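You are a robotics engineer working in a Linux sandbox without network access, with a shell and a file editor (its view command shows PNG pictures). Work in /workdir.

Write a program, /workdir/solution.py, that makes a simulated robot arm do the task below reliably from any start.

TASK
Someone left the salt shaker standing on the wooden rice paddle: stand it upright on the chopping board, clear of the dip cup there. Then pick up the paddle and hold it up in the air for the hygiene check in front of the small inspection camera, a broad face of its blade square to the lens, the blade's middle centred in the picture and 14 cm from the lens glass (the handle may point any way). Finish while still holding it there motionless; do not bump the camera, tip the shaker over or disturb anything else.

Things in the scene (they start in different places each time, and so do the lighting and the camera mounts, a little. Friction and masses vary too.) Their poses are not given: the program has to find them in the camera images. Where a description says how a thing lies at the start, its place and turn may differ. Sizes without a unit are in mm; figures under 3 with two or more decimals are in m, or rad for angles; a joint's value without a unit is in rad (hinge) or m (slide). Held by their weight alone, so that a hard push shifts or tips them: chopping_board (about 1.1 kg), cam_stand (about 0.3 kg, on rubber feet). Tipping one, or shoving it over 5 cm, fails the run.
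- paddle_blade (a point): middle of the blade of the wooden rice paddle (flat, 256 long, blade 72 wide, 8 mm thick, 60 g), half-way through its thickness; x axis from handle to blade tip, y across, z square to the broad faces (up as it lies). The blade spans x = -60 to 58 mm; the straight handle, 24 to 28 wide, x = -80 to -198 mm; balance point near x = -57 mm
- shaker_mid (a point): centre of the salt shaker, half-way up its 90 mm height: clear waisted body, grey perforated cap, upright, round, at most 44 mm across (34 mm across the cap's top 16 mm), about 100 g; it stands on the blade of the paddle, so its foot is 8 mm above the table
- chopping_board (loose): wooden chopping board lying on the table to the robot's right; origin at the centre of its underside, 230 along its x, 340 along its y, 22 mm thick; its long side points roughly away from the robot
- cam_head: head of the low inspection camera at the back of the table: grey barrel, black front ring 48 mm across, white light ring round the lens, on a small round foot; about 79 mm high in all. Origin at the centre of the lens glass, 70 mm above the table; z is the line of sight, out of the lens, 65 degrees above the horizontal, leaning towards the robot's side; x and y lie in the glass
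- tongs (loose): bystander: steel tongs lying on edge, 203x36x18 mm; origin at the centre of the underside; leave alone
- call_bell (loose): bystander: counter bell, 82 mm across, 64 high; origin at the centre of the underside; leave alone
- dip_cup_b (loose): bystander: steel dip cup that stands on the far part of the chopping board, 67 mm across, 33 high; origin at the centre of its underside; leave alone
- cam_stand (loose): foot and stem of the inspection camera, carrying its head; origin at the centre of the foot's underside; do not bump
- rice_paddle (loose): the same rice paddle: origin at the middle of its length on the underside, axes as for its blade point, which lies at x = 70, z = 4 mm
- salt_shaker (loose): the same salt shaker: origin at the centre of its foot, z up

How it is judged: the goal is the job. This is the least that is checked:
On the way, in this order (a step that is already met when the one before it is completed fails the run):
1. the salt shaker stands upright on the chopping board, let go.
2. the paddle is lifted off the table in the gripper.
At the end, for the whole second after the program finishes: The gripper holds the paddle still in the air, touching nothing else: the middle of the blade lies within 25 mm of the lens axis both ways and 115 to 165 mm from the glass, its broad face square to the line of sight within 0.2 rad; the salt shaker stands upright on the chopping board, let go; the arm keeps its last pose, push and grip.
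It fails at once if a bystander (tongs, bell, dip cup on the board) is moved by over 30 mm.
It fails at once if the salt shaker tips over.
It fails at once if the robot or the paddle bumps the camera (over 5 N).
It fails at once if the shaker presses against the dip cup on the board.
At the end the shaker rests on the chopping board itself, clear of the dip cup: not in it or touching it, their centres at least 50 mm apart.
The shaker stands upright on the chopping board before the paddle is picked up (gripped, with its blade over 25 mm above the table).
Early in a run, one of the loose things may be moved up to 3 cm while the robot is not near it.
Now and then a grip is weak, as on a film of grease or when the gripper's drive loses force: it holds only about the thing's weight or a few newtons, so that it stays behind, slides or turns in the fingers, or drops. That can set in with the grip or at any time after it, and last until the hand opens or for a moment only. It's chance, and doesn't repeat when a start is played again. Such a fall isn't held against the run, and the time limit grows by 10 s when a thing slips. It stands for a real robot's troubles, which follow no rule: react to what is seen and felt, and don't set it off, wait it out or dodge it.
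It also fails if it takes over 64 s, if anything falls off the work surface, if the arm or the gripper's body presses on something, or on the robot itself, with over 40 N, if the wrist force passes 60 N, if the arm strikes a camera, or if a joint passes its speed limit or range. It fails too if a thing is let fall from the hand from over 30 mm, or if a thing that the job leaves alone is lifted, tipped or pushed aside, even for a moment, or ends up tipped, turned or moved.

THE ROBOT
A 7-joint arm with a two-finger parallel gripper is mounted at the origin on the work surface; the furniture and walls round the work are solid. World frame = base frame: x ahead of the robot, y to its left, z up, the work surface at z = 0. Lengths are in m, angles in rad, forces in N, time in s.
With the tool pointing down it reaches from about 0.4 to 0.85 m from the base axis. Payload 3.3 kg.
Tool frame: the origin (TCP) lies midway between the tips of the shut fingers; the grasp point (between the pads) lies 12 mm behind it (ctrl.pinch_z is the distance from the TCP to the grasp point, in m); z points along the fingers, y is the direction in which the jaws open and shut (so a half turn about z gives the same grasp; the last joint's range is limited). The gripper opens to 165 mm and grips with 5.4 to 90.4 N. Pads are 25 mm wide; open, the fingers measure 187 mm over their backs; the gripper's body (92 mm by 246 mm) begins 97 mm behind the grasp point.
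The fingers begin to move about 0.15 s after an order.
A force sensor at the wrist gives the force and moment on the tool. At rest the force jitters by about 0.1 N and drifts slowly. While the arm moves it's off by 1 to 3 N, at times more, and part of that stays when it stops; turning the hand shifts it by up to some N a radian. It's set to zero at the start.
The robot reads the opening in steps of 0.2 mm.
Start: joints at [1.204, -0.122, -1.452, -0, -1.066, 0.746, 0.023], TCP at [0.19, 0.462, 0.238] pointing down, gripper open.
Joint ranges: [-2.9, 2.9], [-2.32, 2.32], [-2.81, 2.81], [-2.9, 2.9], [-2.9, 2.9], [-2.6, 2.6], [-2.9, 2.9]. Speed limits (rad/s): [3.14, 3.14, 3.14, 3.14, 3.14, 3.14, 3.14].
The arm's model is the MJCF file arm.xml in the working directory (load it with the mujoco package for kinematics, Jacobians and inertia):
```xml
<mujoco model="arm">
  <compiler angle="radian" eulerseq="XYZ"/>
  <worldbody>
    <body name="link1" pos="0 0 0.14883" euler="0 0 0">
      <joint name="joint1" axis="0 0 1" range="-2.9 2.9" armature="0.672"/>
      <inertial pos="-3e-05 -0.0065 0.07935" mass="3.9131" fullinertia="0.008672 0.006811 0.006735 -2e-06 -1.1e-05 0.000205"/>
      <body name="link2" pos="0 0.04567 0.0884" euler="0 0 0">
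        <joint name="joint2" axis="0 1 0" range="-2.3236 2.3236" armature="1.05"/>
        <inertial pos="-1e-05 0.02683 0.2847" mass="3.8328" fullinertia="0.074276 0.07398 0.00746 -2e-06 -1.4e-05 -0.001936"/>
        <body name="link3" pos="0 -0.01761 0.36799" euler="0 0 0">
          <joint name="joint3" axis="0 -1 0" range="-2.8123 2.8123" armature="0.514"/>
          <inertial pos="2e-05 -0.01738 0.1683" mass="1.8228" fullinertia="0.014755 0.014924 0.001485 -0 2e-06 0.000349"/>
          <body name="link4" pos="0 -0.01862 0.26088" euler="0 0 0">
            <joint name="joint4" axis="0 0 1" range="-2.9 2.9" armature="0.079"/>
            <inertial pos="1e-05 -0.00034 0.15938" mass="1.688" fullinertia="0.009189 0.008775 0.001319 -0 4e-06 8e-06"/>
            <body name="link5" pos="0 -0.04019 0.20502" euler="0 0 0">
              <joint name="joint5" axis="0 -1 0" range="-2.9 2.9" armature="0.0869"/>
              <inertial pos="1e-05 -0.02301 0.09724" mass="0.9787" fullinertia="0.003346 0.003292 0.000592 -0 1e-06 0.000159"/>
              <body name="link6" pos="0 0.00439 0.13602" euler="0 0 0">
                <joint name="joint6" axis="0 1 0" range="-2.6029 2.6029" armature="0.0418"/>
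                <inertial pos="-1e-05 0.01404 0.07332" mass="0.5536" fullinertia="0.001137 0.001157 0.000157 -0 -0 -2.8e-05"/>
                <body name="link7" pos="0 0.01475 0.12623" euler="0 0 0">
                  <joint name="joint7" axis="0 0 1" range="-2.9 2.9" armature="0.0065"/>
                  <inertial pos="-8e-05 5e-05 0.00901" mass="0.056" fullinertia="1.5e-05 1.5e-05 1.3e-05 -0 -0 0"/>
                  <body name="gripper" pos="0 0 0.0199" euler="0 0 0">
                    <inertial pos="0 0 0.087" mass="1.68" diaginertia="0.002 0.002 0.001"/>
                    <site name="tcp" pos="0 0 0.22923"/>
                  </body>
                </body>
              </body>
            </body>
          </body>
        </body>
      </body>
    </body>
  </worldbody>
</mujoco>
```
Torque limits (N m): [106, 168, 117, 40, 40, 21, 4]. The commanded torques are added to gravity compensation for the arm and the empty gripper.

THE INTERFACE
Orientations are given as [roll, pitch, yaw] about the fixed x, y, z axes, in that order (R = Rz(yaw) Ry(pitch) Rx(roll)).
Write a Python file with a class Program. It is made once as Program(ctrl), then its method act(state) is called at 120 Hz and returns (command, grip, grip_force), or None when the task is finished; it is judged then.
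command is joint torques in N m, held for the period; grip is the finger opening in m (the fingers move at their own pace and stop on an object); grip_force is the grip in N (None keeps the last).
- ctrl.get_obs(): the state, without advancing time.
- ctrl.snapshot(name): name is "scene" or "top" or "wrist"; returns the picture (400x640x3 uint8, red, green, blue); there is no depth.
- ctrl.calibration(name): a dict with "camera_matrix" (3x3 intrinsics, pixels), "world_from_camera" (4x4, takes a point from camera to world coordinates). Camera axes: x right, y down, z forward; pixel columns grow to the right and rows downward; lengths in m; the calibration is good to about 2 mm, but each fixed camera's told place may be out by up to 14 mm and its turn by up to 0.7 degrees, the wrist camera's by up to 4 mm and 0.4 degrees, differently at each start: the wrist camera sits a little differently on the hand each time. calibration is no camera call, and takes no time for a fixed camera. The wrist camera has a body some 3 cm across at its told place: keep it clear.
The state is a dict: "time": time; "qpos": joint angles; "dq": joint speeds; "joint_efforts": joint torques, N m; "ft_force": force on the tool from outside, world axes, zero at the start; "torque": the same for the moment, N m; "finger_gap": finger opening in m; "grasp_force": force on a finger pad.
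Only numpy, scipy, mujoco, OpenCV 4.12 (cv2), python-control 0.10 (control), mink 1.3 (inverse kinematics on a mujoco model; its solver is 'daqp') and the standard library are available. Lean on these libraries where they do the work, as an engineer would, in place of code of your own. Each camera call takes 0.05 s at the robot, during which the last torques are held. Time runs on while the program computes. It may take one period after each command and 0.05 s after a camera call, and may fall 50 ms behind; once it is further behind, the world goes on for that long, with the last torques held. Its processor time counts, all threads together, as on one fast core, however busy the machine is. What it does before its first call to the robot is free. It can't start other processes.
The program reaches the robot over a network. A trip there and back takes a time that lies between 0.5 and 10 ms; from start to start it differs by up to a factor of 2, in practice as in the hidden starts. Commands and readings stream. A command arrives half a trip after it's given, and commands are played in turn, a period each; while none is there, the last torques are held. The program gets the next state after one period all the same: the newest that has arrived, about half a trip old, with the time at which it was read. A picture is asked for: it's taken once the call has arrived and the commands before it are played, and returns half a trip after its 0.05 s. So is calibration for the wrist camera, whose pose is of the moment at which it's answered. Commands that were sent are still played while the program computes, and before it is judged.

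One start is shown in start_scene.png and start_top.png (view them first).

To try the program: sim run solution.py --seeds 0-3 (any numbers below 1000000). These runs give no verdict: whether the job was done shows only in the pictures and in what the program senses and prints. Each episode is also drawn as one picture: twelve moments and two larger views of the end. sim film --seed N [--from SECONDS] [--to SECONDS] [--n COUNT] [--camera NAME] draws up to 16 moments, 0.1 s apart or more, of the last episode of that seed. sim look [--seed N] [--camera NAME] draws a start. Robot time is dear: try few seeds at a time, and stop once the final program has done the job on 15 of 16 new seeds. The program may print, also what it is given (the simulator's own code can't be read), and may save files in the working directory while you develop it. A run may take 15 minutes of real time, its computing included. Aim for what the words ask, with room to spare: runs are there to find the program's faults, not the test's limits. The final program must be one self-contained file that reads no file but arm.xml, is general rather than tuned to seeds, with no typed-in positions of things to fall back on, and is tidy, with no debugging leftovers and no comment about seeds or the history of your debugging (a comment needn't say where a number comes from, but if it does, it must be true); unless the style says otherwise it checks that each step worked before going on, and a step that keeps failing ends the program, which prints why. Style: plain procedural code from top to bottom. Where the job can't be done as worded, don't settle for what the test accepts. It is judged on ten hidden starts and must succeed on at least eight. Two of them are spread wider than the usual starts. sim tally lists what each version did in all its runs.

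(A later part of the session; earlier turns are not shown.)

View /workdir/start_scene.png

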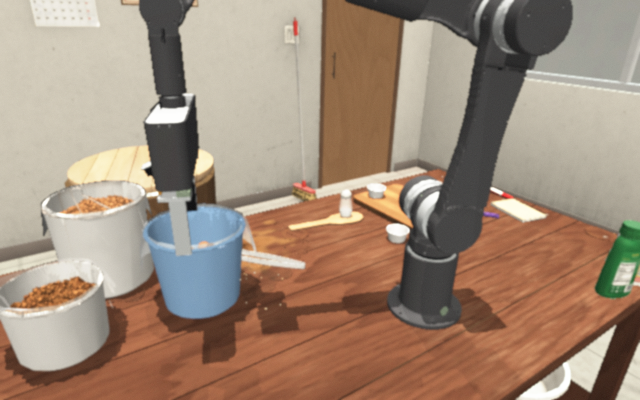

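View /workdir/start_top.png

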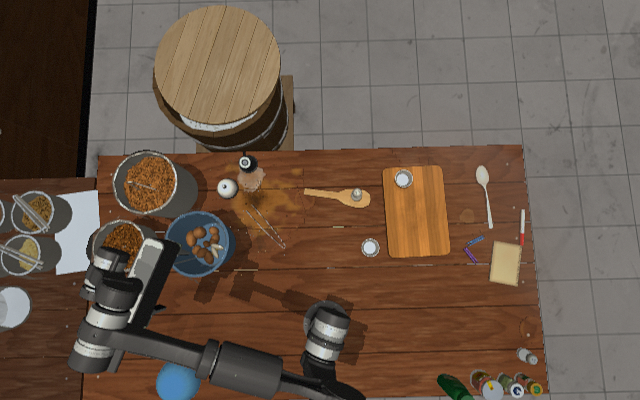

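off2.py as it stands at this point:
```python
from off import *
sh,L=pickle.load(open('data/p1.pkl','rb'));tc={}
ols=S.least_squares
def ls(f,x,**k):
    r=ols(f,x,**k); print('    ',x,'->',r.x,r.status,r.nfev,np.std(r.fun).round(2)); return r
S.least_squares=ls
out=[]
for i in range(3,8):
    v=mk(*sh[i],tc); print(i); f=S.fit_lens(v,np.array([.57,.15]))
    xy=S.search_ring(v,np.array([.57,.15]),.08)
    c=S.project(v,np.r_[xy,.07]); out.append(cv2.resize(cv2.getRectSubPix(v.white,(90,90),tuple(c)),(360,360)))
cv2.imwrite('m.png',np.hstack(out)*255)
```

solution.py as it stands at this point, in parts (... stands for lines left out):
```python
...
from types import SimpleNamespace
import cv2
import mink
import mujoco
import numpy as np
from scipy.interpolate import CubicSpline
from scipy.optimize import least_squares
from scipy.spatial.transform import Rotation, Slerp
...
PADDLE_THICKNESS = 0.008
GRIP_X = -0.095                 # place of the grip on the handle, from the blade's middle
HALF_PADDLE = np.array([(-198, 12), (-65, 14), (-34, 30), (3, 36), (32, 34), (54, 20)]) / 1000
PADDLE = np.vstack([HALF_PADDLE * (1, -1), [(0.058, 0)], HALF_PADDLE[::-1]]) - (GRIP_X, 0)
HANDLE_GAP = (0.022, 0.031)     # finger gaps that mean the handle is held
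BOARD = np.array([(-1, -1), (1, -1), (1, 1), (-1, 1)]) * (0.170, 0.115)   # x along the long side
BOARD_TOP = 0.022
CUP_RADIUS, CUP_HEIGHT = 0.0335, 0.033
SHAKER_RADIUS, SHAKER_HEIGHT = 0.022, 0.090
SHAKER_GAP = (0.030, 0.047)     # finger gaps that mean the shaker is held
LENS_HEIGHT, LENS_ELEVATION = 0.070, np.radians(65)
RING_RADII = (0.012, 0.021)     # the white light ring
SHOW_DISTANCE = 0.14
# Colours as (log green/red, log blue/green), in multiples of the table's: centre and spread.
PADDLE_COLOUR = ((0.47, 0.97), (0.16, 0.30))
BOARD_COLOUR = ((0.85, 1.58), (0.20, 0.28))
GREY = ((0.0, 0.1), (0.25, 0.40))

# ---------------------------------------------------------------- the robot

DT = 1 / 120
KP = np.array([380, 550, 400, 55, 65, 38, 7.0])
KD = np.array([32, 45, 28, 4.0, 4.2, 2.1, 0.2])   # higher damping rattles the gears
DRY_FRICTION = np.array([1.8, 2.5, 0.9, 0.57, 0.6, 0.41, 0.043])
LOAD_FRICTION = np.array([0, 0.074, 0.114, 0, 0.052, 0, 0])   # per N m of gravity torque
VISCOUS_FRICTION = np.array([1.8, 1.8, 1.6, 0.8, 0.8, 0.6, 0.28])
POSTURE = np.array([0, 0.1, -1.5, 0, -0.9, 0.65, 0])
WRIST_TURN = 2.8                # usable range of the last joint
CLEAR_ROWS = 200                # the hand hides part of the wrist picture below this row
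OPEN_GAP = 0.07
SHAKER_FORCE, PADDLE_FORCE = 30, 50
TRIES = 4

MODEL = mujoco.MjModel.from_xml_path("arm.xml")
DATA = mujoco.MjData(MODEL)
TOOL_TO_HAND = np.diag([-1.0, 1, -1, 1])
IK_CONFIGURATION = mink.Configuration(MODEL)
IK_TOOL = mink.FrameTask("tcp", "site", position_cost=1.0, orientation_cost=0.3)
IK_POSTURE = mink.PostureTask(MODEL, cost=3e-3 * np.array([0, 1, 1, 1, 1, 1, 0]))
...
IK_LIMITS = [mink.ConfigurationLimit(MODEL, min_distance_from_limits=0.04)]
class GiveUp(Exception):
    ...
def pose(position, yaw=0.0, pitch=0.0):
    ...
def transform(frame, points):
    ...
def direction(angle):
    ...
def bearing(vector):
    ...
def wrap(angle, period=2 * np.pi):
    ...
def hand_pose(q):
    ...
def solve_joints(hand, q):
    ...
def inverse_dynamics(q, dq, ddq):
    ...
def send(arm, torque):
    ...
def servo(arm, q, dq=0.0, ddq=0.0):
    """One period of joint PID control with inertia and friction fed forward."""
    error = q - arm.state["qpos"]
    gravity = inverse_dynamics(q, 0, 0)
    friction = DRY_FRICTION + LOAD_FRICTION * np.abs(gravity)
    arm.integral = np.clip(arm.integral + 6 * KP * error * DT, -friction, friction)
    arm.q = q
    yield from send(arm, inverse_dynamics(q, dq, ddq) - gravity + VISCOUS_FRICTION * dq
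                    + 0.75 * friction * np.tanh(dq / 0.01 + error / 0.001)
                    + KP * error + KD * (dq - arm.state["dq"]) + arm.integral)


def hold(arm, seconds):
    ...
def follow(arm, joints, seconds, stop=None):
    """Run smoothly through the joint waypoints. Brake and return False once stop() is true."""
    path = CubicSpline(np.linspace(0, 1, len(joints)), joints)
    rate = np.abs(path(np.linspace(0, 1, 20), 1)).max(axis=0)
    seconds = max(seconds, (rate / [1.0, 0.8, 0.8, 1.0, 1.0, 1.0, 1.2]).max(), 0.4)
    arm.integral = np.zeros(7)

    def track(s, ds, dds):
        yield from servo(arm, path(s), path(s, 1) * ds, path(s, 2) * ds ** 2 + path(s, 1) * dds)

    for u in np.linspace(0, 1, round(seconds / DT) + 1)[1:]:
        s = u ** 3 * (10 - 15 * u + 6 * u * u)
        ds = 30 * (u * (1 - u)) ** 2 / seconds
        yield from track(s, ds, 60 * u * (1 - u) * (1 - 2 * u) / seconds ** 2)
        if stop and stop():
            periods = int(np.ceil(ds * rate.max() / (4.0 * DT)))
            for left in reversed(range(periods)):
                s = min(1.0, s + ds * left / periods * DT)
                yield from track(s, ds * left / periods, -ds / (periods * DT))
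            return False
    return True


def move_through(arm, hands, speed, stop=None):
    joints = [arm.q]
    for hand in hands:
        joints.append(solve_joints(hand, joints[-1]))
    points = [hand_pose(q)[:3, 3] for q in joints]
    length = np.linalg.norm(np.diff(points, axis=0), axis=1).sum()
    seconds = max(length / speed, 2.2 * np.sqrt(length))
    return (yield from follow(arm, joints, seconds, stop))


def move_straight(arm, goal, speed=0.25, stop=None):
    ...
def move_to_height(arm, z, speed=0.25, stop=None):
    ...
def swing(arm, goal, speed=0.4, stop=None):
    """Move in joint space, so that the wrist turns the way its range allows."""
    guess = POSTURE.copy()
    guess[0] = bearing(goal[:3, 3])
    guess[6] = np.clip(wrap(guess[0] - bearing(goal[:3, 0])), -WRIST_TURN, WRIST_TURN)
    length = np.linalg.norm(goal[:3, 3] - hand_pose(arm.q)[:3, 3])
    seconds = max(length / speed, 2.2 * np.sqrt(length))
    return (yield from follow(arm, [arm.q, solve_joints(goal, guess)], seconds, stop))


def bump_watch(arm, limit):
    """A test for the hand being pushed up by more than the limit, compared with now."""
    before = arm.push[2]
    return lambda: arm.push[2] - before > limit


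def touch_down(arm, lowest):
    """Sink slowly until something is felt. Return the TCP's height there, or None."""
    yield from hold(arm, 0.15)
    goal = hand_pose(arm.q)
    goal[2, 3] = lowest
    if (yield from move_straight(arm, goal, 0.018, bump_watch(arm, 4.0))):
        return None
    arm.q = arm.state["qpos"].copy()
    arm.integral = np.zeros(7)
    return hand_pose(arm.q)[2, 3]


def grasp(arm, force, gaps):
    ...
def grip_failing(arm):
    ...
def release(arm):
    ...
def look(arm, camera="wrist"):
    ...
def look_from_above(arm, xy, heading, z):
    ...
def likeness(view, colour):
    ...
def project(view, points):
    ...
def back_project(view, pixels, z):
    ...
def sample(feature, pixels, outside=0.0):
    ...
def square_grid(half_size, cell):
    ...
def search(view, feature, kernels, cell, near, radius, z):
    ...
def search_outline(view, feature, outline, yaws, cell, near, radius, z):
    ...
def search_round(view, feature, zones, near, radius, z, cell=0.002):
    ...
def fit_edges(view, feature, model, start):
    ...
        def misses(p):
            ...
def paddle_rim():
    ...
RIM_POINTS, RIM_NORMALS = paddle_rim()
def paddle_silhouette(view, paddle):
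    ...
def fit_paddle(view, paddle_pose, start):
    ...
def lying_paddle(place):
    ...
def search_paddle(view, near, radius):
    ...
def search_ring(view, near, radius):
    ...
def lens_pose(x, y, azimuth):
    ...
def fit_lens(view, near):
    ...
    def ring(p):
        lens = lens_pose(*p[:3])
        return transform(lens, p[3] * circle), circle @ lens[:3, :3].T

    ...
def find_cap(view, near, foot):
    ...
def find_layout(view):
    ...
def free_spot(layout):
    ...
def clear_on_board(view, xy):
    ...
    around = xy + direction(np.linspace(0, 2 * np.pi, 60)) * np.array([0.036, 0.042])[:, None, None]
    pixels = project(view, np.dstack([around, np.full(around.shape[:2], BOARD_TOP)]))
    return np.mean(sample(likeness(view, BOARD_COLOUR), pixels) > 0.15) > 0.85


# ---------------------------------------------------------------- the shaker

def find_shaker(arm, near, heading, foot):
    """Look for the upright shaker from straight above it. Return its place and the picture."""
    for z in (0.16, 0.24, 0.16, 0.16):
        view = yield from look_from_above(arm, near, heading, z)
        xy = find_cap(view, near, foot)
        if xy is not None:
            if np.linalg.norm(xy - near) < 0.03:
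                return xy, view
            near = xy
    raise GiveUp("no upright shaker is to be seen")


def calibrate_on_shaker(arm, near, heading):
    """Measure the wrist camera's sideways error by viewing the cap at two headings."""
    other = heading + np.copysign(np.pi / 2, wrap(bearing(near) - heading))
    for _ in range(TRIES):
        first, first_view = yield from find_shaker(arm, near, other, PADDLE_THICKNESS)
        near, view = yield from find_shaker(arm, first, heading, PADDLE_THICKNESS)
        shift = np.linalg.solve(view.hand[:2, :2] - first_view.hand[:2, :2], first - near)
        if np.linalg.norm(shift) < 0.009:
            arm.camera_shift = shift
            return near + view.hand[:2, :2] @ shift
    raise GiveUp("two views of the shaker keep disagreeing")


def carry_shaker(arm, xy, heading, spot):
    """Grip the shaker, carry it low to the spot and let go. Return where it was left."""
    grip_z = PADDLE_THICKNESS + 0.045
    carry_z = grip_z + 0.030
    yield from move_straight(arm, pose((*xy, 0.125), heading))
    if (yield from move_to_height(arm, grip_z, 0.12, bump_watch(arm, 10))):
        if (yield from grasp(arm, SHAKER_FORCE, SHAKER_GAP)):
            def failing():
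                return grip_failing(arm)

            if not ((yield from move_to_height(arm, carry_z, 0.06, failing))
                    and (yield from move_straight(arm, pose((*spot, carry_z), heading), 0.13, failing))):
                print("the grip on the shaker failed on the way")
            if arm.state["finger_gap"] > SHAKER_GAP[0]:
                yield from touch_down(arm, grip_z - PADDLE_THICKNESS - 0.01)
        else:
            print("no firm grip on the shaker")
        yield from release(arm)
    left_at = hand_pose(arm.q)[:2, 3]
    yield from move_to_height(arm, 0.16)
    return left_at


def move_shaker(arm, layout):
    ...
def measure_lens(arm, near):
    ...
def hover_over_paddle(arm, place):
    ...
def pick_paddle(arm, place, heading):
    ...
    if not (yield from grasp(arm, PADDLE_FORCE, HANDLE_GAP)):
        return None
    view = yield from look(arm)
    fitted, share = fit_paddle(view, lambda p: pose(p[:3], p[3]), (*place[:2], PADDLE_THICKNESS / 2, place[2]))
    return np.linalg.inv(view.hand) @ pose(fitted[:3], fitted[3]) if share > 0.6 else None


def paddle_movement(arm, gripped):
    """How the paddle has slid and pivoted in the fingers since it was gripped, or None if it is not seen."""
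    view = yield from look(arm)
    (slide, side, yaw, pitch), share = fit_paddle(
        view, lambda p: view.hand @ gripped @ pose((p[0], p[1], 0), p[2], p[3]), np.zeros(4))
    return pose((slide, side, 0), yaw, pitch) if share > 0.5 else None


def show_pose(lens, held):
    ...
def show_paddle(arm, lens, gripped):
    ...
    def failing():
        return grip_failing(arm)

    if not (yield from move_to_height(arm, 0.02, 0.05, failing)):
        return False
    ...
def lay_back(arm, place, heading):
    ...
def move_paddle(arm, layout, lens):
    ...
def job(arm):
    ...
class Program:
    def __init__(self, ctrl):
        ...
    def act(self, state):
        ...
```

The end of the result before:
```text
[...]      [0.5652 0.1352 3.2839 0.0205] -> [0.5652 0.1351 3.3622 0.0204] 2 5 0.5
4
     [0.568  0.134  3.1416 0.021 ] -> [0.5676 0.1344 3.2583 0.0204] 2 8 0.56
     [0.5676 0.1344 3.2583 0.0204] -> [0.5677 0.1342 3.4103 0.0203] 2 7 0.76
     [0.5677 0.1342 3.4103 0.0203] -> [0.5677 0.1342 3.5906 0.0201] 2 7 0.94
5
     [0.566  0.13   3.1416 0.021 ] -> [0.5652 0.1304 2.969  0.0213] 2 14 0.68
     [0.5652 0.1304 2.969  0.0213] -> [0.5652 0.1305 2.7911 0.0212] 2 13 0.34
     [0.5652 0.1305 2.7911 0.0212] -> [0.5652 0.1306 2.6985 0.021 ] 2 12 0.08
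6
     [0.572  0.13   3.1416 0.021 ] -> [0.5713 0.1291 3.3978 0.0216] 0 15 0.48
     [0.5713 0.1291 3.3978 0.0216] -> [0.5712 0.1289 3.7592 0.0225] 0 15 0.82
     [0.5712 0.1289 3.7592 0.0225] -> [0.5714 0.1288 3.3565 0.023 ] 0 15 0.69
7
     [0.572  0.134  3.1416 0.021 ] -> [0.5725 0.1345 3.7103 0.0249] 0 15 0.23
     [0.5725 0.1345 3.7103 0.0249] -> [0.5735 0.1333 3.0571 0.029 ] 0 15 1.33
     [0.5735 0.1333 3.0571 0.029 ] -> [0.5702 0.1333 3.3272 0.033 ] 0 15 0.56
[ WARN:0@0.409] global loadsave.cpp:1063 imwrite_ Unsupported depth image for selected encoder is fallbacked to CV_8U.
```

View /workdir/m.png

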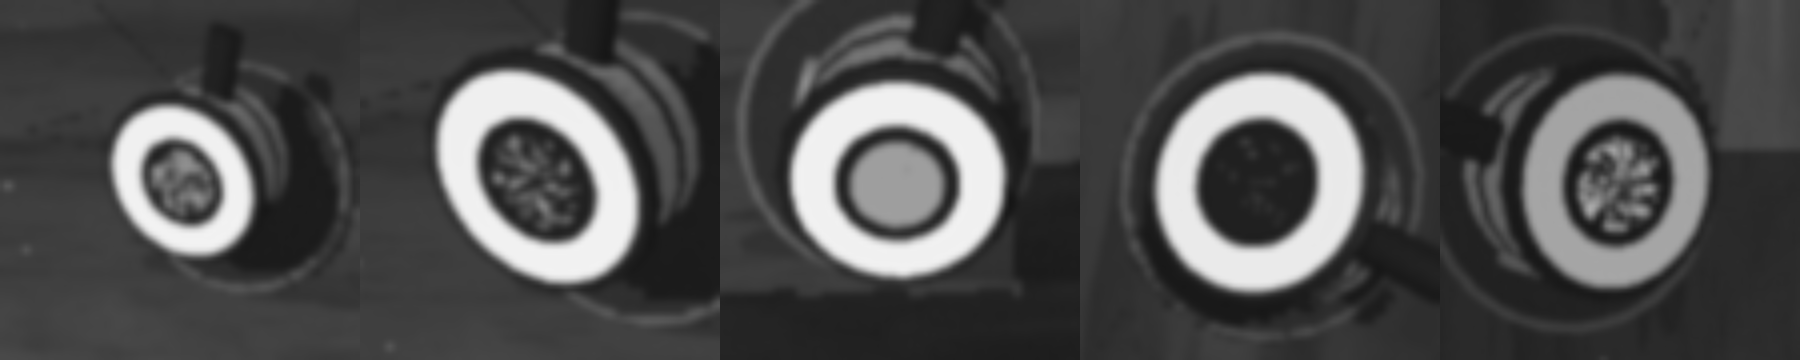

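```bash
cd /workdir; python - <<'E'
s=open('solution.py').read()
s=s.replace("        lens = lens_pose(*p[:3])\n","        lens = lens_pose(*p[:3]) @ pose((0, 0, 0), -p[2])   # tilts the points without spinning them\n")
open('solution.py','w').write(s)
E
python off2.py 2>&1 | grep -v WARN
cat > harness.txt <<'E'

# ======== development harness
import os, pickle, time as _time
np.set_printoptions(precision=4,suppress=True,linewidth=170)
_D={}
def _wrapgen(name,show=True):
    f=globals()[name]
    def g(arm,*a,**k):
        t0=arm.state['time']
        r=yield from f(arm,*a,**k)
        o=r[0] if name=='find_shaker' else r
        if isinstance(o,np.ndarray) and o.shape==(4,4): o=np.r_[o[:3,3],Rotation.from_matrix(o[:3,:3]).as_euler('ZYX')]
        print(f"{t0:5.1f}-{arm.state['time']:5.1f} {name}",o, (f"gap {arm.state['finger_gap']:.4f} F {arm.state['grasp_force']:.1f}" if name in('grasp','paddle_movement','touch_down') else ''), arm.camera_shift if name.startswith('calib') else '')
        return r
    globals()[name]=g
for _n in 'calibrate_on_shaker grasp touch_down carry_shaker find_shaker measure_lens hover_over_paddle pick_paddle paddle_movement show_paddle lay_back'.split(): _wrapgen(_n)
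_fe=fit_edges
def fit_edges(*a):
    r=_fe(*a); print('              fit',r[0],round(r[1],2)); return r
_look=look
def look(arm,camera='wrist'):
    v=yield from _look(arm,camera)
    pickle.dump(('shot',camera,_D['im'],dict(camera_matrix=v.matrix,world_from_camera=v.frame),arm.state['qpos'],arm.state['time']),_D['f']); _D['f'].flush()
    return v
_send=send
def send(arm,torque):
    s=arm.state
    pickle.dump(('log',np.r_[s['time'],arm.q,arm.integral,s['qpos'],s['dq'],torque,s['ft_force'],s['torque'],s['finger_gap'],s['grasp_force'],arm.gap,arm.force]),_D['f']); _D['f'].flush()
    yield from _send(arm,torque)
_P=Program
class Program(_P):
    def __init__(s,ctrl):
        n=f'data/r{int(_time.time()*1000)%10**8}.pkl'; print(n); _D['f']=open(n,'wb')
        def snap(c): _D['im']=ctrl.snapshot(c); return _D['im']
        super().__init__(SimpleNamespace(get_obs=ctrl.get_obs,calibration=ctrl.calibration,snapshot=snap))
E
cat > rd.py <<'E'
import pickle,numpy as np
def load(n):
    f=open(n,'rb');sh=[];L=[]
    try:
        while 1:
            r=pickle.load(f); (sh.append(r[1:]) if r[0]=='shot' else L.append(r[1]))
    except (EOFError,pickle.UnpicklingError): pass
    return sh,np.array(L)
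if __name__=='__main__':
    import sys,cv2,matplotlib; matplotlib.use('Agg'); import matplotlib.pyplot as P, solution as S
    sh,L=load(sys.argv[1])
    ims=[cv2.putText(cv2.resize(s[1][...,::-1],(480,300)),f'{s[4]:.1f}',(5,290),0,.8,(0,255,255),2) for s in sh]
    while len(ims)%4: ims.append(ims[0]*0)
    cv2.imwrite('m2.png',np.vstack([np.hstack(ims[i:i+4]) for i in range(0,len(ims),4)]))
    if len(sys.argv)>2: L=L[(L[:,0]>float(sys.argv[2]))&(L[:,0]<float(sys.argv[3]))]
    t=L[:,0];q,I,qa,dqa,tau=[L[:,1+7*i:8+7*i] for i in range(5)]
    pr=np.array([S.hand_pose(x)[:3,3] for x in q]);pa=np.array([S.hand_pose(x)[:3,3] for x in qa])
    f,a=P.subplots(7,1,figsize=(20,15),sharex=True)
    a[0].plot(t,pa);a[1].plot(t,(pr-pa)*1e3);a[2].plot(t,(q-qa)*1e3);a[2].legend(range(1,8));a[3].plot(t,L[:,36:39]);a[4].plot(t,L[:,39:42]);a[5].plot(t,L[:,42]*1e3,t,L[:,43]);a[5].set_ylim(0,80);a[6].plot(t,dqa)
    for x,n in zip(a,'tcp err_mm qerr force torque grip dq'.split()): x.grid();x.set_ylabel(n)
    P.tight_layout();P.savefig('m.png',dpi=90)
E
cat solution.py harness.txt > dev.py; sim run dev.py --seeds 0
```

```text
3
     [0.566  0.136  3.1416 0.021 ] -> [0.5653 0.1353 2.8492 0.0209] 2 10 0.1
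     [0.5653 0.1353 2.8492 0.0209] -> [0.5652 0.1353 2.8388 0.021 ] 2 5 0.06
     [0.5652 0.1353 2.8388 0.021 ] -> [0.5652 0.1353 2.8384 0.021 ] 2 4 0.06
4
     [0.568  0.134  3.1416 0.021 ] -> [0.5676 0.1345 2.8362 0.0209] 2 11 0.13
     [0.5676 0.1345 2.8362 0.0209] -> [0.5677 0.1344 2.8242 0.021 ] 2 5 0.09
     [0.5677 0.1344 2.8242 0.021 ] -> [0.5677 0.1344 2.8248 0.021 ] 2 4 0.09
5
     [0.566  0.13   3.1416 0.021 ] -> [0.5652 0.1306 2.7896 0.0209] 2 11 0.1
     [0.5652 0.1306 2.7896 0.0209] -> [0.5652 0.1307 2.7932 0.0209] 2 5 0.09
     [0.5652 0.1307 2.7932 0.0209] -> [0.5652 0.1307 2.7941 0.0209] 2 4 0.09
6
     [0.572  0.13   3.1416 0.021 ] -> [0.5714 0.1293 2.7761 0.0209] 2 11 0.08
     [0.5714 0.1293 2.7761 0.0209] -> [0.5714 0.1293 2.7652 0.0209] 2 5 0.07
     [0.5714 0.1293 2.7652 0.0209] -> [0.5714 0.1293 2.7641 0.0209] 2 4 0.07
7
     [0.572  0.134  3.1416 0.021 ] -> [0.5724 0.1347 2.8036 0.0208] 2 7 0.1
     [0.5724 0.1347 2.8036 0.0208] -> [0.5724 0.1348 2.8148 0.0208] 2 5 0.07
     [0.5724 0.1348 2.8148 0.0208] -> [0.5724 0.1348 2.8158 0.0208] 2 4 0.07
seed 0: ran (29.95 s, 0.23 s of it while the program computed)
  peaks (forces smoothed over 0.04 s; joint_speed as a share of its limit): {'wrist_N': 5.48, 'joint_speed': 0.72}
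  printed:
    data/r17779391.pkl
      2.7-  3.8 find_shaker [ 0.5333 -0.0071]  
      3.8-  5.5 find_shaker [ 0.5348 -0.0112]  
      2.7-  5.5 calibrate_on_shaker [ 0.5361 -0.0084]  [ 0.003  -0.0008]
      6.8-  7.7 grasp True gap 0.0359 F 29.7 
     11.6- 12.9 touch_down 0.06738334663042836 gap 0.0359 F 29.9 
      5.5- 14.1 carry_shaker [ 0.4099 -0.4335]  
     14.1- 15.0 find_shaker [ 0.4115 -0.4342]  
                  fit [0.5698 0.1323 2.8013 0.0209] 1.0
                  fit [0.5701 0.1321 2.8    0.0208] 1.0
     15.0- 17.8 measure_lens [0.5701 0.1321 0.07   2.8    0.4363 0.    ]  
                  fit [ 0.4644 -0.0544  0.555 ] 0.89
                  fit [ 0.4636 -0.0545  0.5555] 0.87
     17.8- 22.0 hover_over_paddle (array([ 0.4636, -0.0545,  0.5555]), np.float64(0.5554757628867957))  
     23.1- 24.0 touch_down 0.00023507052121560235 gap 0.0699 F 0.0 
     24.4- 25.2 grasp True gap 0.0259 F 50.0 
                  fit [ 0.4627 -0.0554  0.0051  0.5551] 0.98
     22.0- 25.5 pick_paddle [-0.0008 -0.0003  0.0043 -0.0002 -0.0011 -0.0003]  
                  fit [ 0.0003 -0.0002  0.0005  0.0041] 0.98
     26.0- 26.2 paddle_movement [ 0.0003 -0.0002  0.      0.0005  0.0041  0.    ] gap 0.0259 F 50.0 
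                  fit [-0.0003  0.0002 -0.0053  0.0121] 0.85
     28.2- 28.5 paddle_movement [-0.0003  0.0002  0.     -0.0053  0.0121  0.    ] gap 0.0259 F 50.0 
     25.5- 28.6 show_paddle True  
    done: the shaker is on the board and the paddle is held before the lens
seed 0 drawn, picture: /workdir/pics/film_4_0.png
1 run
```

```bash
cd /workdir; python rd.py data/r17779391.pkl
```

View /workdir/pics/film_4_0.png

View /workdir/m.png

View /workdir/m2.png

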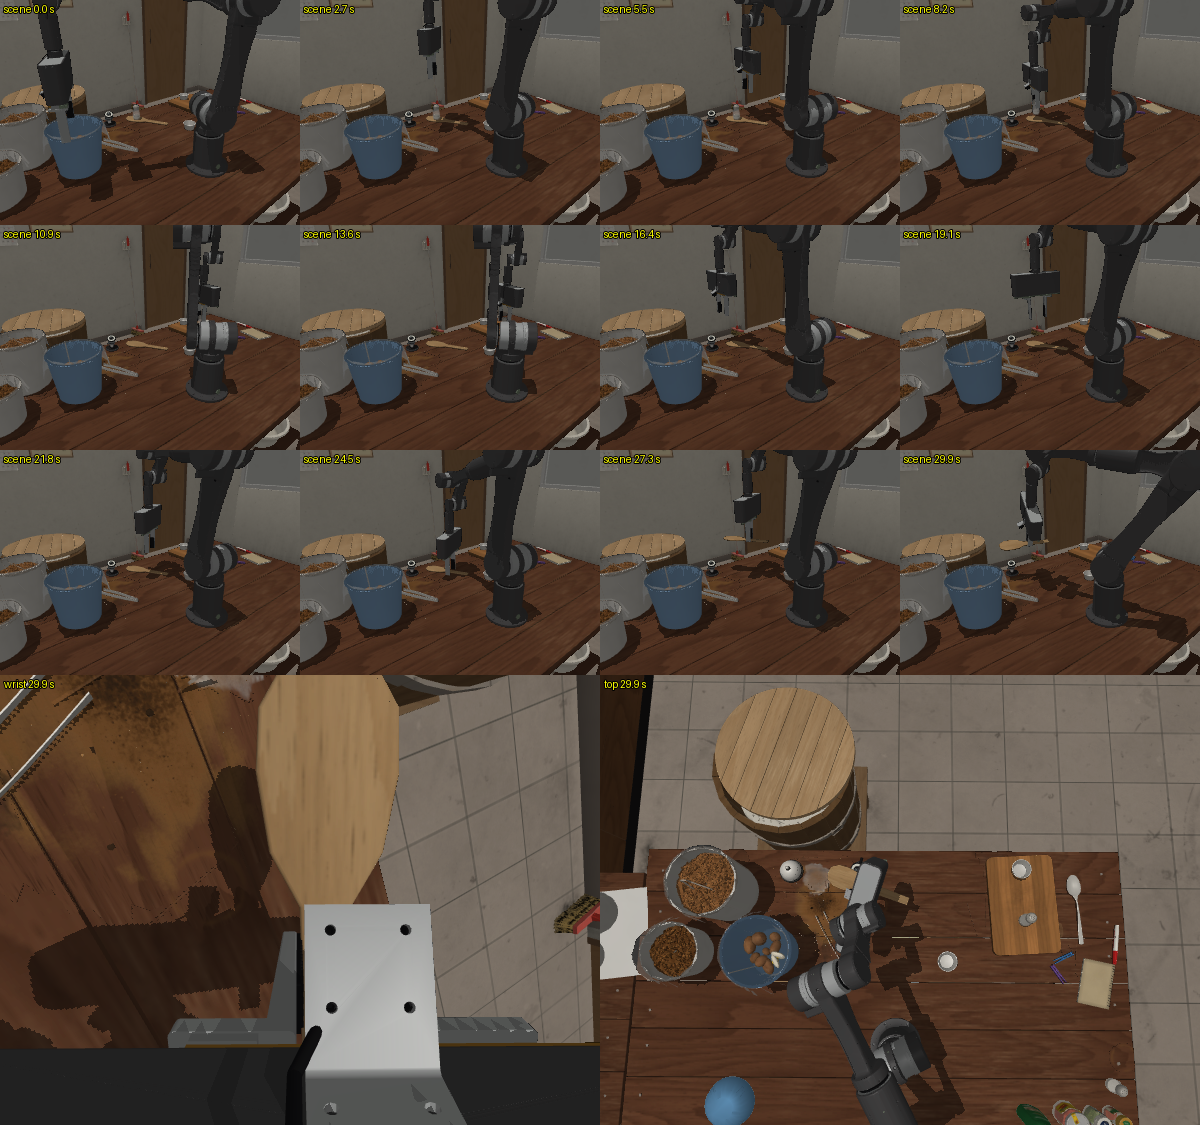

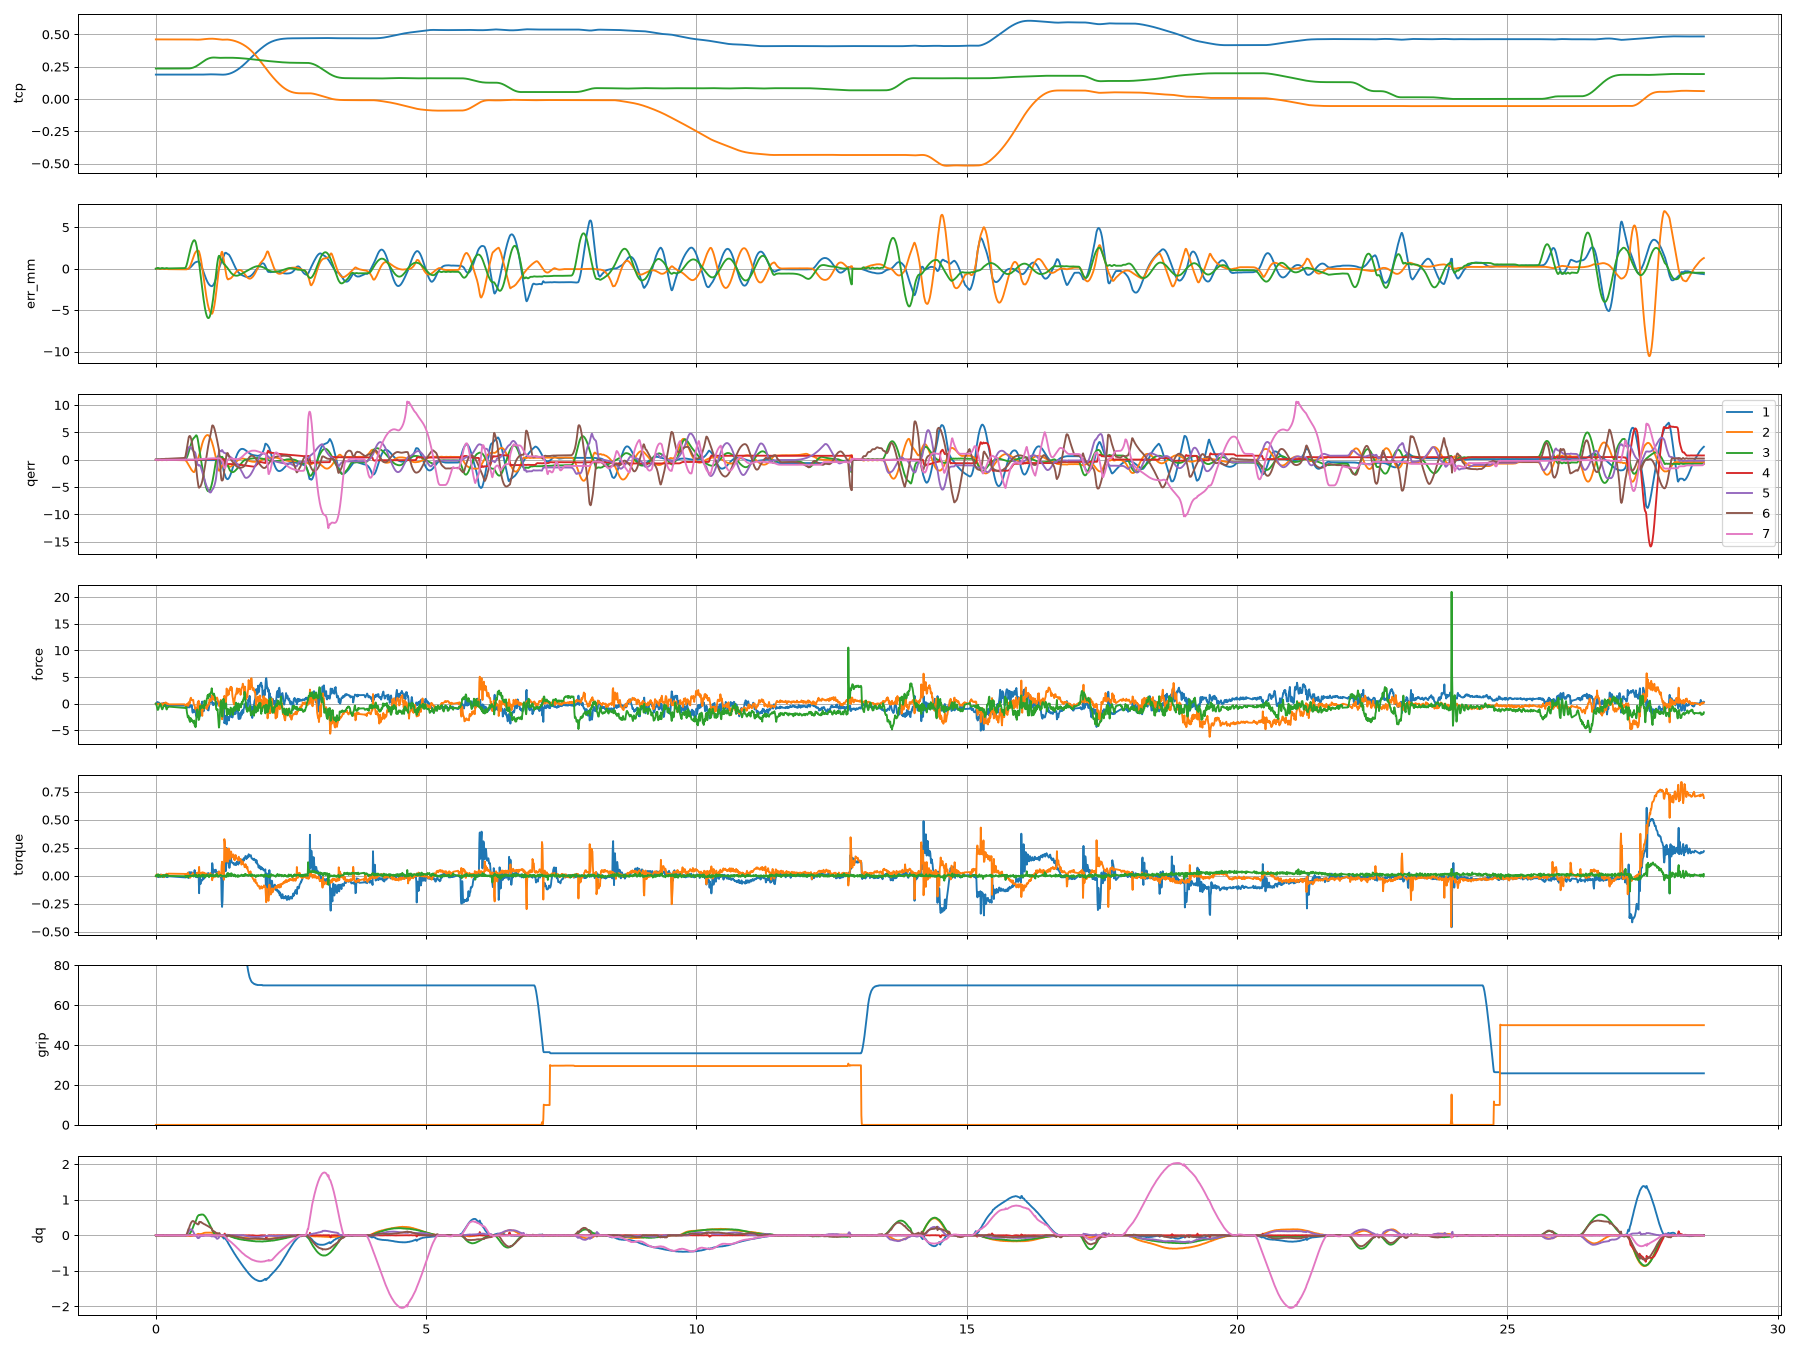

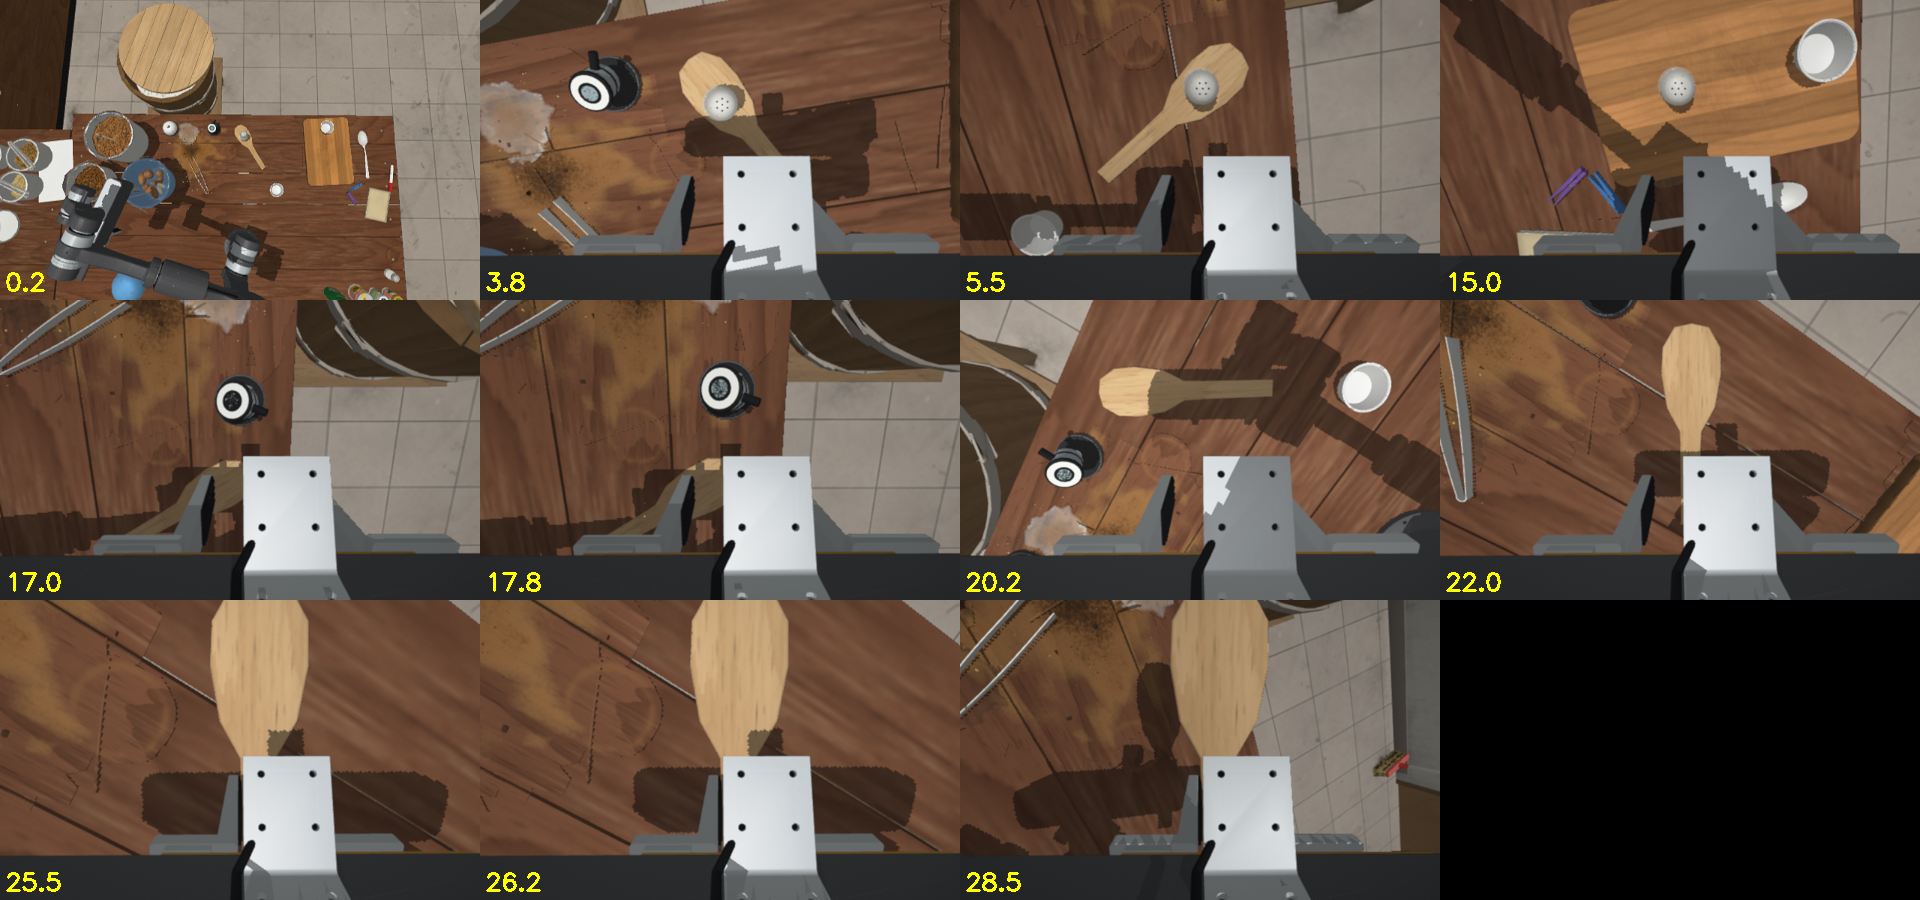

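```bash
cd /workdir; cat > loc.py <<'E'
import solution as S, numpy as np, mujoco
from types import SimpleNamespace as NS
np.set_printoptions(precision=2,suppress=True,linewidth=150)
def run(fs,delay):
    m=mujoco.MjModel.from_xml_path('arm.xml'); m.opt.gravity[:]=0; m.opt.timestep=1/960; m.opt.noslip_iterations=5; m.opt.integrator=3
    m.dof_damping[:]=S.VISCOUS_FRICTION*fs; m.dof_armature[6]+=.005; m.body_mass[:]*=1.04;m.dof_solimp[:,:2]=.999; m.dof_solref[:,0]=.003
    d=mujoco.MjData(m); q=S.solve_joints(S.pose((.5,-.08,.16),1.3),S.POSTURE); d.qpos[:]=q
    rng=np.random.default_rng(0)
    def st(): return dict(qpos=d.qpos.copy(),dq=d.qvel+rng.normal(0,.002,7),ft_force=np.zeros(3))
    arm=NS(state=st(),q=q,integral=np.zeros(7),push=np.zeros(3),gap=0,force=0); ends=[]; v=[]
    def job():
        for f in (lambda:S.move_straight(arm,S.pose((.5,0,.125),1.3)),lambda:S.move_to_height(arm,.053,.12),lambda:S.move_to_height(arm,.083,.06),lambda:S.move_straight(arm,S.pose((.41,-.43,.083),1.3),.13),lambda:S.move_to_height(arm,.06,.018),lambda:S.move_to_height(arm,.16),lambda:S.swing(arm,S.pose((.55,.1,.16),1.57)),lambda:S.swing(arm,S.pose((.45,0,.2),-1))):
            yield from f(); yield from S.hold(arm,.2); ends.append(err()); v.append(np.abs(d.qvel).max())
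    def err(): return np.linalg.norm((S.hand_pose(arm.q)-S.hand_pose(d.qpos))[:3,3])*1e3
    g=job(); c=next(g); Q=[np.zeros(7)]*delay; E=[]
    try:
        while 1:
            Q.append(c[0]); d.qfrc_applied[:]=Q.pop(0)
            m.dof_frictionloss[:]=fs*(S.DRY_FRICTION+S.LOAD_FRICTION*np.abs(S.inverse_dynamics(d.qpos,0,0)))
            mujoco.mj_step(m,d,8); E.append(err()); c=g.send(st())
    except StopIteration: pass
    return np.array([np.sqrt(np.mean(np.square(E))),max(E),np.mean(ends),max(ends),max(v)*100])
def mk(ki,ff,e0,lead):
    def servo(arm,q,dq=0.,ddq=0.):
        error=q-arm.state['qpos']; gravity=S.inverse_dynamics(q,0,0); friction=S.DRY_FRICTION+S.LOAD_FRICTION*np.abs(gravity)
        arm.integral=np.clip(arm.integral+ki*S.KP*error*S.DT,-friction,friction); arm.q=q
        dq2=dq+lead*ddq
        yield from S.send(arm,S.inverse_dynamics(q,dq,ddq)-gravity+S.VISCOUS_FRICTION*dq+ff*friction*np.tanh(dq2/.003+error/e0)+S.KP*error+S.KD*(dq-arm.state['dq'])+arm.integral)
    return servo
if __name__=='__main__':
    KP=S.KP.copy()
    print('orig',[run(f,2) for f in (.75,1,1.3)])
    for k,ki,ff,e0,lead in [(1,2,.75,.001,0),(1,2,.9,.002,.02),(1,0,.9,.002,.02),(1,1.5,.9,.004,.02),(.7,2,.9,.002,.02),(1,2,1,.004,.02),(1,3,.9,.004,.02)]:
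        S.KP=KP*k; S.servo=mk(ki,ff,e0,lead); print((k,ki,ff,e0,lead),*[run(f,dl) for f,dl in ((.75,2),(1,2),(1.3,2),(1,3))])
E
python loc.py
```

```bash
cd /workdir; python - <<'E'
import solution as S, numpy as np, mujoco
np.set_printoptions(precision=2,suppress=True,linewidth=150)
for x,y in ((.5,.1),(.52,.38),(.65,.1),(.65,.38)):
  for az in (2.5,3.14,3.8):
    for flip in (0,np.pi):
        g=S.show_pose(S.lens_pose(x,y,az),S.pose((0,0,.004),flip))
        guess=S.POSTURE.copy(); guess[0]=S.bearing(g[:3,3]); guess[6]=np.clip(S.wrap(guess[0]-S.bearing(g[:3,0])),-2.8,2.8)
        try:
            q=S.solve_joints(g,guess); S.hand_pose(q); print(x,y,az,int(flip),q,'elbow',S.DATA.xpos[3],'wrist',S.DATA.xpos[6])
        except S.GiveUp as e: print(x,y,az,flip,e)
E
```

```text
orig [array([2.3 , 7.59, 0.86, 1.74, 2.52]), array([2.55, 8.21, 1.41, 3.36, 0.87]), array([3.28, 9.28, 1.84, 3.03, 0.11])]
(1, 2, 0.75, 0.001, 0) [2.07 6.27 0.6  1.4  1.02] [1.98 5.85 0.55 1.08 0.18] [2.66 6.76 0.69 1.78 0.91] [2.29 7.07 0.87 2.01 0.22]
(1, 2, 0.9, 0.002, 0.02) [2.29 6.41 0.57 0.99 0.71] [1.96 5.91 0.85 2.31 0.06] [2.27 5.61 0.71 1.55 0.08] [2.27 7.07 0.99 2.54 0.07]
(1, 0, 0.9, 0.002, 0.02) [2.64 6.99 0.8  1.19 0.  ] [1.77 5.59 1.12 1.73 0.  ] [3.05 5.33 3.   4.3  0.  ] [1.98 5.74 1.05 2.11 0.  ]
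(1, 1.5, 0.9, 0.004, 0.02) [2.37 6.53 0.82 1.77 0.  ] [1.96 5.88 1.04 2.46 0.15] [2.43 5.75 1.28 2.73 0.26] [2.27 6.69 1.06 3.23 0.  ]
(0.7, 2, 0.9, 0.002, 0.02) [2.54 6.91 0.62 1.2  0.07] [2.07 6.18 1.27 2.73 0.06] [2.84 7.64 1.02 2.72 1.14] [2.4  6.41 1.41 3.39 0.  ]
(1, 2, 1, 0.004, 0.02) [2.57 6.76 0.73 1.09 0.13] [2.03 5.97 0.87 2.57 0.  ] [2.18 5.31 1.13 2.75 0.43] [2.34 7.38 0.94 3.12 0.02]
(1, 3, 0.9, 0.004, 0.02) [2.29 6.19 0.9  1.72 0.15] [2.11 5.85 1.06 2.84 0.48] [2.45 5.81 1.18 2.71 0.45] [2.45 7.77 1.19 3.31 0.1 ]
```

```text
0.5 0.1 2.5 0 [ 0.72 -0.65 -2.01 -0.43 -1.19  0.48 -0.28] elbow [-0.19 -0.13  0.53] wrist [0.28 0.14 0.54]
0.5 0.1 2.5 3 [ 0.72 -0.66 -2.02 -0.43 -1.16  0.51  2.86] elbow [-0.19 -0.13  0.53] wrist [0.28 0.14 0.54]
0.5 0.1 3.14 0 [ 0.07 -0.77 -2.06 -0.03 -1.1   0.32 -1.5 ] elbow [-0.26  0.01  0.5 ] wrist [ 0.28 -0.01  0.53]
0.5 0.1 3.14 3 [ 0.07 -0.77 -2.06 -0.03 -1.1   0.32  1.64] elbow [-0.26  0.01  0.5 ] wrist [ 0.28 -0.01  0.53]
0.5 0.1 3.8 0 [-0.35 -0.42 -1.85  0.37 -1.01  0.46 -2.57] elbow [-0.13  0.08  0.57] wrist [ 0.38 -0.12  0.53]
0.5 0.1 3.8 3 [-0.35 -0.42 -1.85  0.37 -1.01  0.46  0.57] elbow [-0.13  0.08  0.57] wrist [ 0.38 -0.12  0.53]
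0.52 0.38 2.5 0 [ 1.09 -0.07 -1.59 -0.43 -1.    0.68  0.13] elbow [-0.04 -0.01  0.6 ] wrist [0.3  0.43 0.54]
0.52 0.38 2.5 3.141592653589793 the hand cannot reach [0.42 0.34 0.19]
0.52 0.38 3.14 0 [ 0.87 -0.38 -1.85 -0.33 -0.96  0.43 -0.69] elbow [-0.11 -0.09  0.58] wrist [0.31 0.28 0.54]
0.52 0.38 3.14 3 [ 0.87 -0.38 -1.85 -0.33 -0.96  0.43  2.45] elbow [-0.11 -0.09  0.58] wrist [0.31 0.28 0.54]
0.52 0.38 3.8 0 [ 0.4  -0.33 -1.8   0.11 -0.88  0.37 -1.84] elbow [-0.12 -0.02  0.59] wrist [0.41 0.16 0.53]
0.52 0.38 3.8 3 [ 0.4  -0.33 -1.8   0.11 -0.88  0.37  1.3 ] elbow [-0.12 -0.02  0.59] wrist [0.41 0.16 0.53]
0.65 0.1 2.5 0 [ 0.47 -0.29 -1.79 -0.39 -0.96  0.48 -0.45] elbow [-0.11 -0.02  0.59] wrist [0.43 0.14 0.54]
0.65 0.1 2.5 3 [ 0.47 -0.29 -1.79 -0.39 -0.96  0.48  2.69] elbow [-0.11 -0.02  0.59] wrist [0.43 0.14 0.54]
0.65 0.1 3.14 0 [ 0.04 -0.35 -1.82 -0.02 -0.88  0.36 -1.52] elbow [-0.13  0.02  0.58] wrist [ 0.43 -0.01  0.53]
0.65 0.1 3.14 3 [ 0.04 -0.35 -1.82 -0.02 -0.88  0.36  1.62] elbow [-0.13  0.02  0.58] wrist [ 0.43 -0.01  0.53]
0.65 0.1 3.8 0 [-0.24 -0.04 -1.55  0.35 -0.84  0.52 -2.5 ] elbow [-0.01  0.03  0.6 ] wrist [ 0.53 -0.12  0.53]
0.65 0.1 3.8 3 [-0.24 -0.04 -1.55  0.35 -0.84  0.52  0.64] elbow [-0.01  0.03  0.6 ] wrist [ 0.53 -0.12  0.53]
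0.65 0.38 2.5 0 [ 0.89  0.13 -1.41 -0.44 -0.89  0.69 -0.05] elbow [0.01 0.05 0.6 ] wrist [0.43 0.42 0.54]
0.65 0.38 2.5 3.141592653589793 the hand cannot reach [0.55 0.34 0.19]
0.65 0.38 3.14 0 [ 0.65 -0.12 -1.65 -0.27 -0.83  0.44 -0.88] elbow [-0.05 -0.    0.6 ] wrist [0.44 0.27 0.54]
0.65 0.38 3.14 3 [ 0.65 -0.12 -1.65 -0.27 -0.83  0.44  2.26] elbow [-0.05 -0.    0.6 ] wrist [0.44 0.27 0.54]
0.65 0.38 3.8 0 [ 0.3  -0.01 -1.54  0.16 -0.77  0.44 -1.95] elbow [-0.01  0.03  0.61] wrist [0.54 0.16 0.53]
0.65 0.38 3.8 3 [ 0.3  -0.01 -1.54  0.16 -0.77  0.44  1.19] elbow [-0.01  0.03  0.61] wrist [0.54 0.16 0.53]
```

```bash
cd /workdir; python - <<'E'
s=open('solution.py').read()
def rep(a,b):
    global s
    assert a in s,a
    s=s.replace(a,b)
rep('''    error = q - arm.state["qpos"]
''','''    error = q - DELAY * dq - arm.state["qpos"]
    speed_error = dq - DELAY * ddq - arm.state["dq"]
''')
rep("6 * KP * error","2 * KP * error")
rep('''0.75 * friction * np.tanh(dq / 0.01 + error / 0.001)
                    + KP * error + KD * (dq - arm.state["dq"]) + arm.integral)''','''0.8 * friction * np.tanh(dq / 0.005 + error / 0.001)
                    + KP * error + KD * speed_error + arm.integral)''')
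rep("DT = 1 / 120\n","DT = 1 / 120\nDELAY = 0.018                   # from a reading to the effect of the command that follows it\n")
rep("2.2 * np.sqrt(length)","2.8 * np.sqrt(length)")
rep("[1.0, 0.8, 0.8, 1.0, 1.0, 1.0, 1.2]","MEAN_JOINT_SPEED")
rep("POSTURE = np.array([0, 0.1","MEAN_JOINT_SPEED = np.array([0.7, 0.5, 0.5, 0.4, 0.6, 0.6, 1.15])\nPOSTURE = np.array([0, 0.1")
open('solution.py','w').write(s)
E
python -c "
from loc import *
print(*[run(f,dl) for f,dl in ((.7,2),(1,1),(1,2),(1.3,2),(1,3))])"
cat > p2.txt <<'E'
def carry_shaker(arm,xy,heading,spot):
    yield from move_straight(arm, pose((*xy, 0.125), heading))
    for h in (.084,.077,.072,.067,.061,.054,.038,.03):
        yield from move_to_height(arm,.008+h)
        print(h); yield from grasp(arm,15,SHAKER_GAP)
        arm.gap=.05; yield from hold(arm,.35)
    raise GiveUp('probe end')
E
cat solution.py harness.txt p2.txt > probe.py; sim run probe.py --seeds 1
```

```text
[1.53 4.56 0.49 0.78 0.9 ] [2.04 5.08 0.59 0.91 0.  ] [2.03 4.98 0.54 0.91 0.  ] [3.11 8.8  0.7  1.55 0.81] [2.09 5.2  0.75 1.52 0.  ]
seed 1: ran (21.09 s, 0.21 s of it while the program computed)
  peaks (forces smoothed over 0.04 s; joint_speed as a share of its limit): {'wrist_N': 3.32, 'joint_speed': 0.68}
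  printed:
    data/r17978992.pkl
      3.3-  4.7 find_shaker [0.4955 0.0541]  
      4.7-  6.6 find_shaker [0.4916 0.0482]  
      3.3-  6.6 calibrate_on_shaker [0.4965 0.0492]  [ 0.0023 -0.0044]
    0.084
      8.0-  8.9 grasp False gap 0.0203 F 11.8 
    0.077
      9.6- 10.4 grasp False gap 0.0298 F 12.7 
    0.072
     11.2- 11.9 grasp True gap 0.0327 F 15.0 
    0.067
     12.7- 13.4 grasp True gap 0.0331 F 15.0 
    0.061
     14.2- 14.9 grasp True gap 0.0333 F 15.0 
    0.054
     15.7- 16.5 grasp True gap 0.0339 F 14.1 
    0.038
     17.2- 17.9 grasp True gap 0.0381 F 14.8 
    0.03
     18.7- 19.4 grasp True gap 0.0404 F 14.8 
    giving up: probe end
seed 1 drawn, picture: /workdir/pics/film_5_1.png
1 run
```

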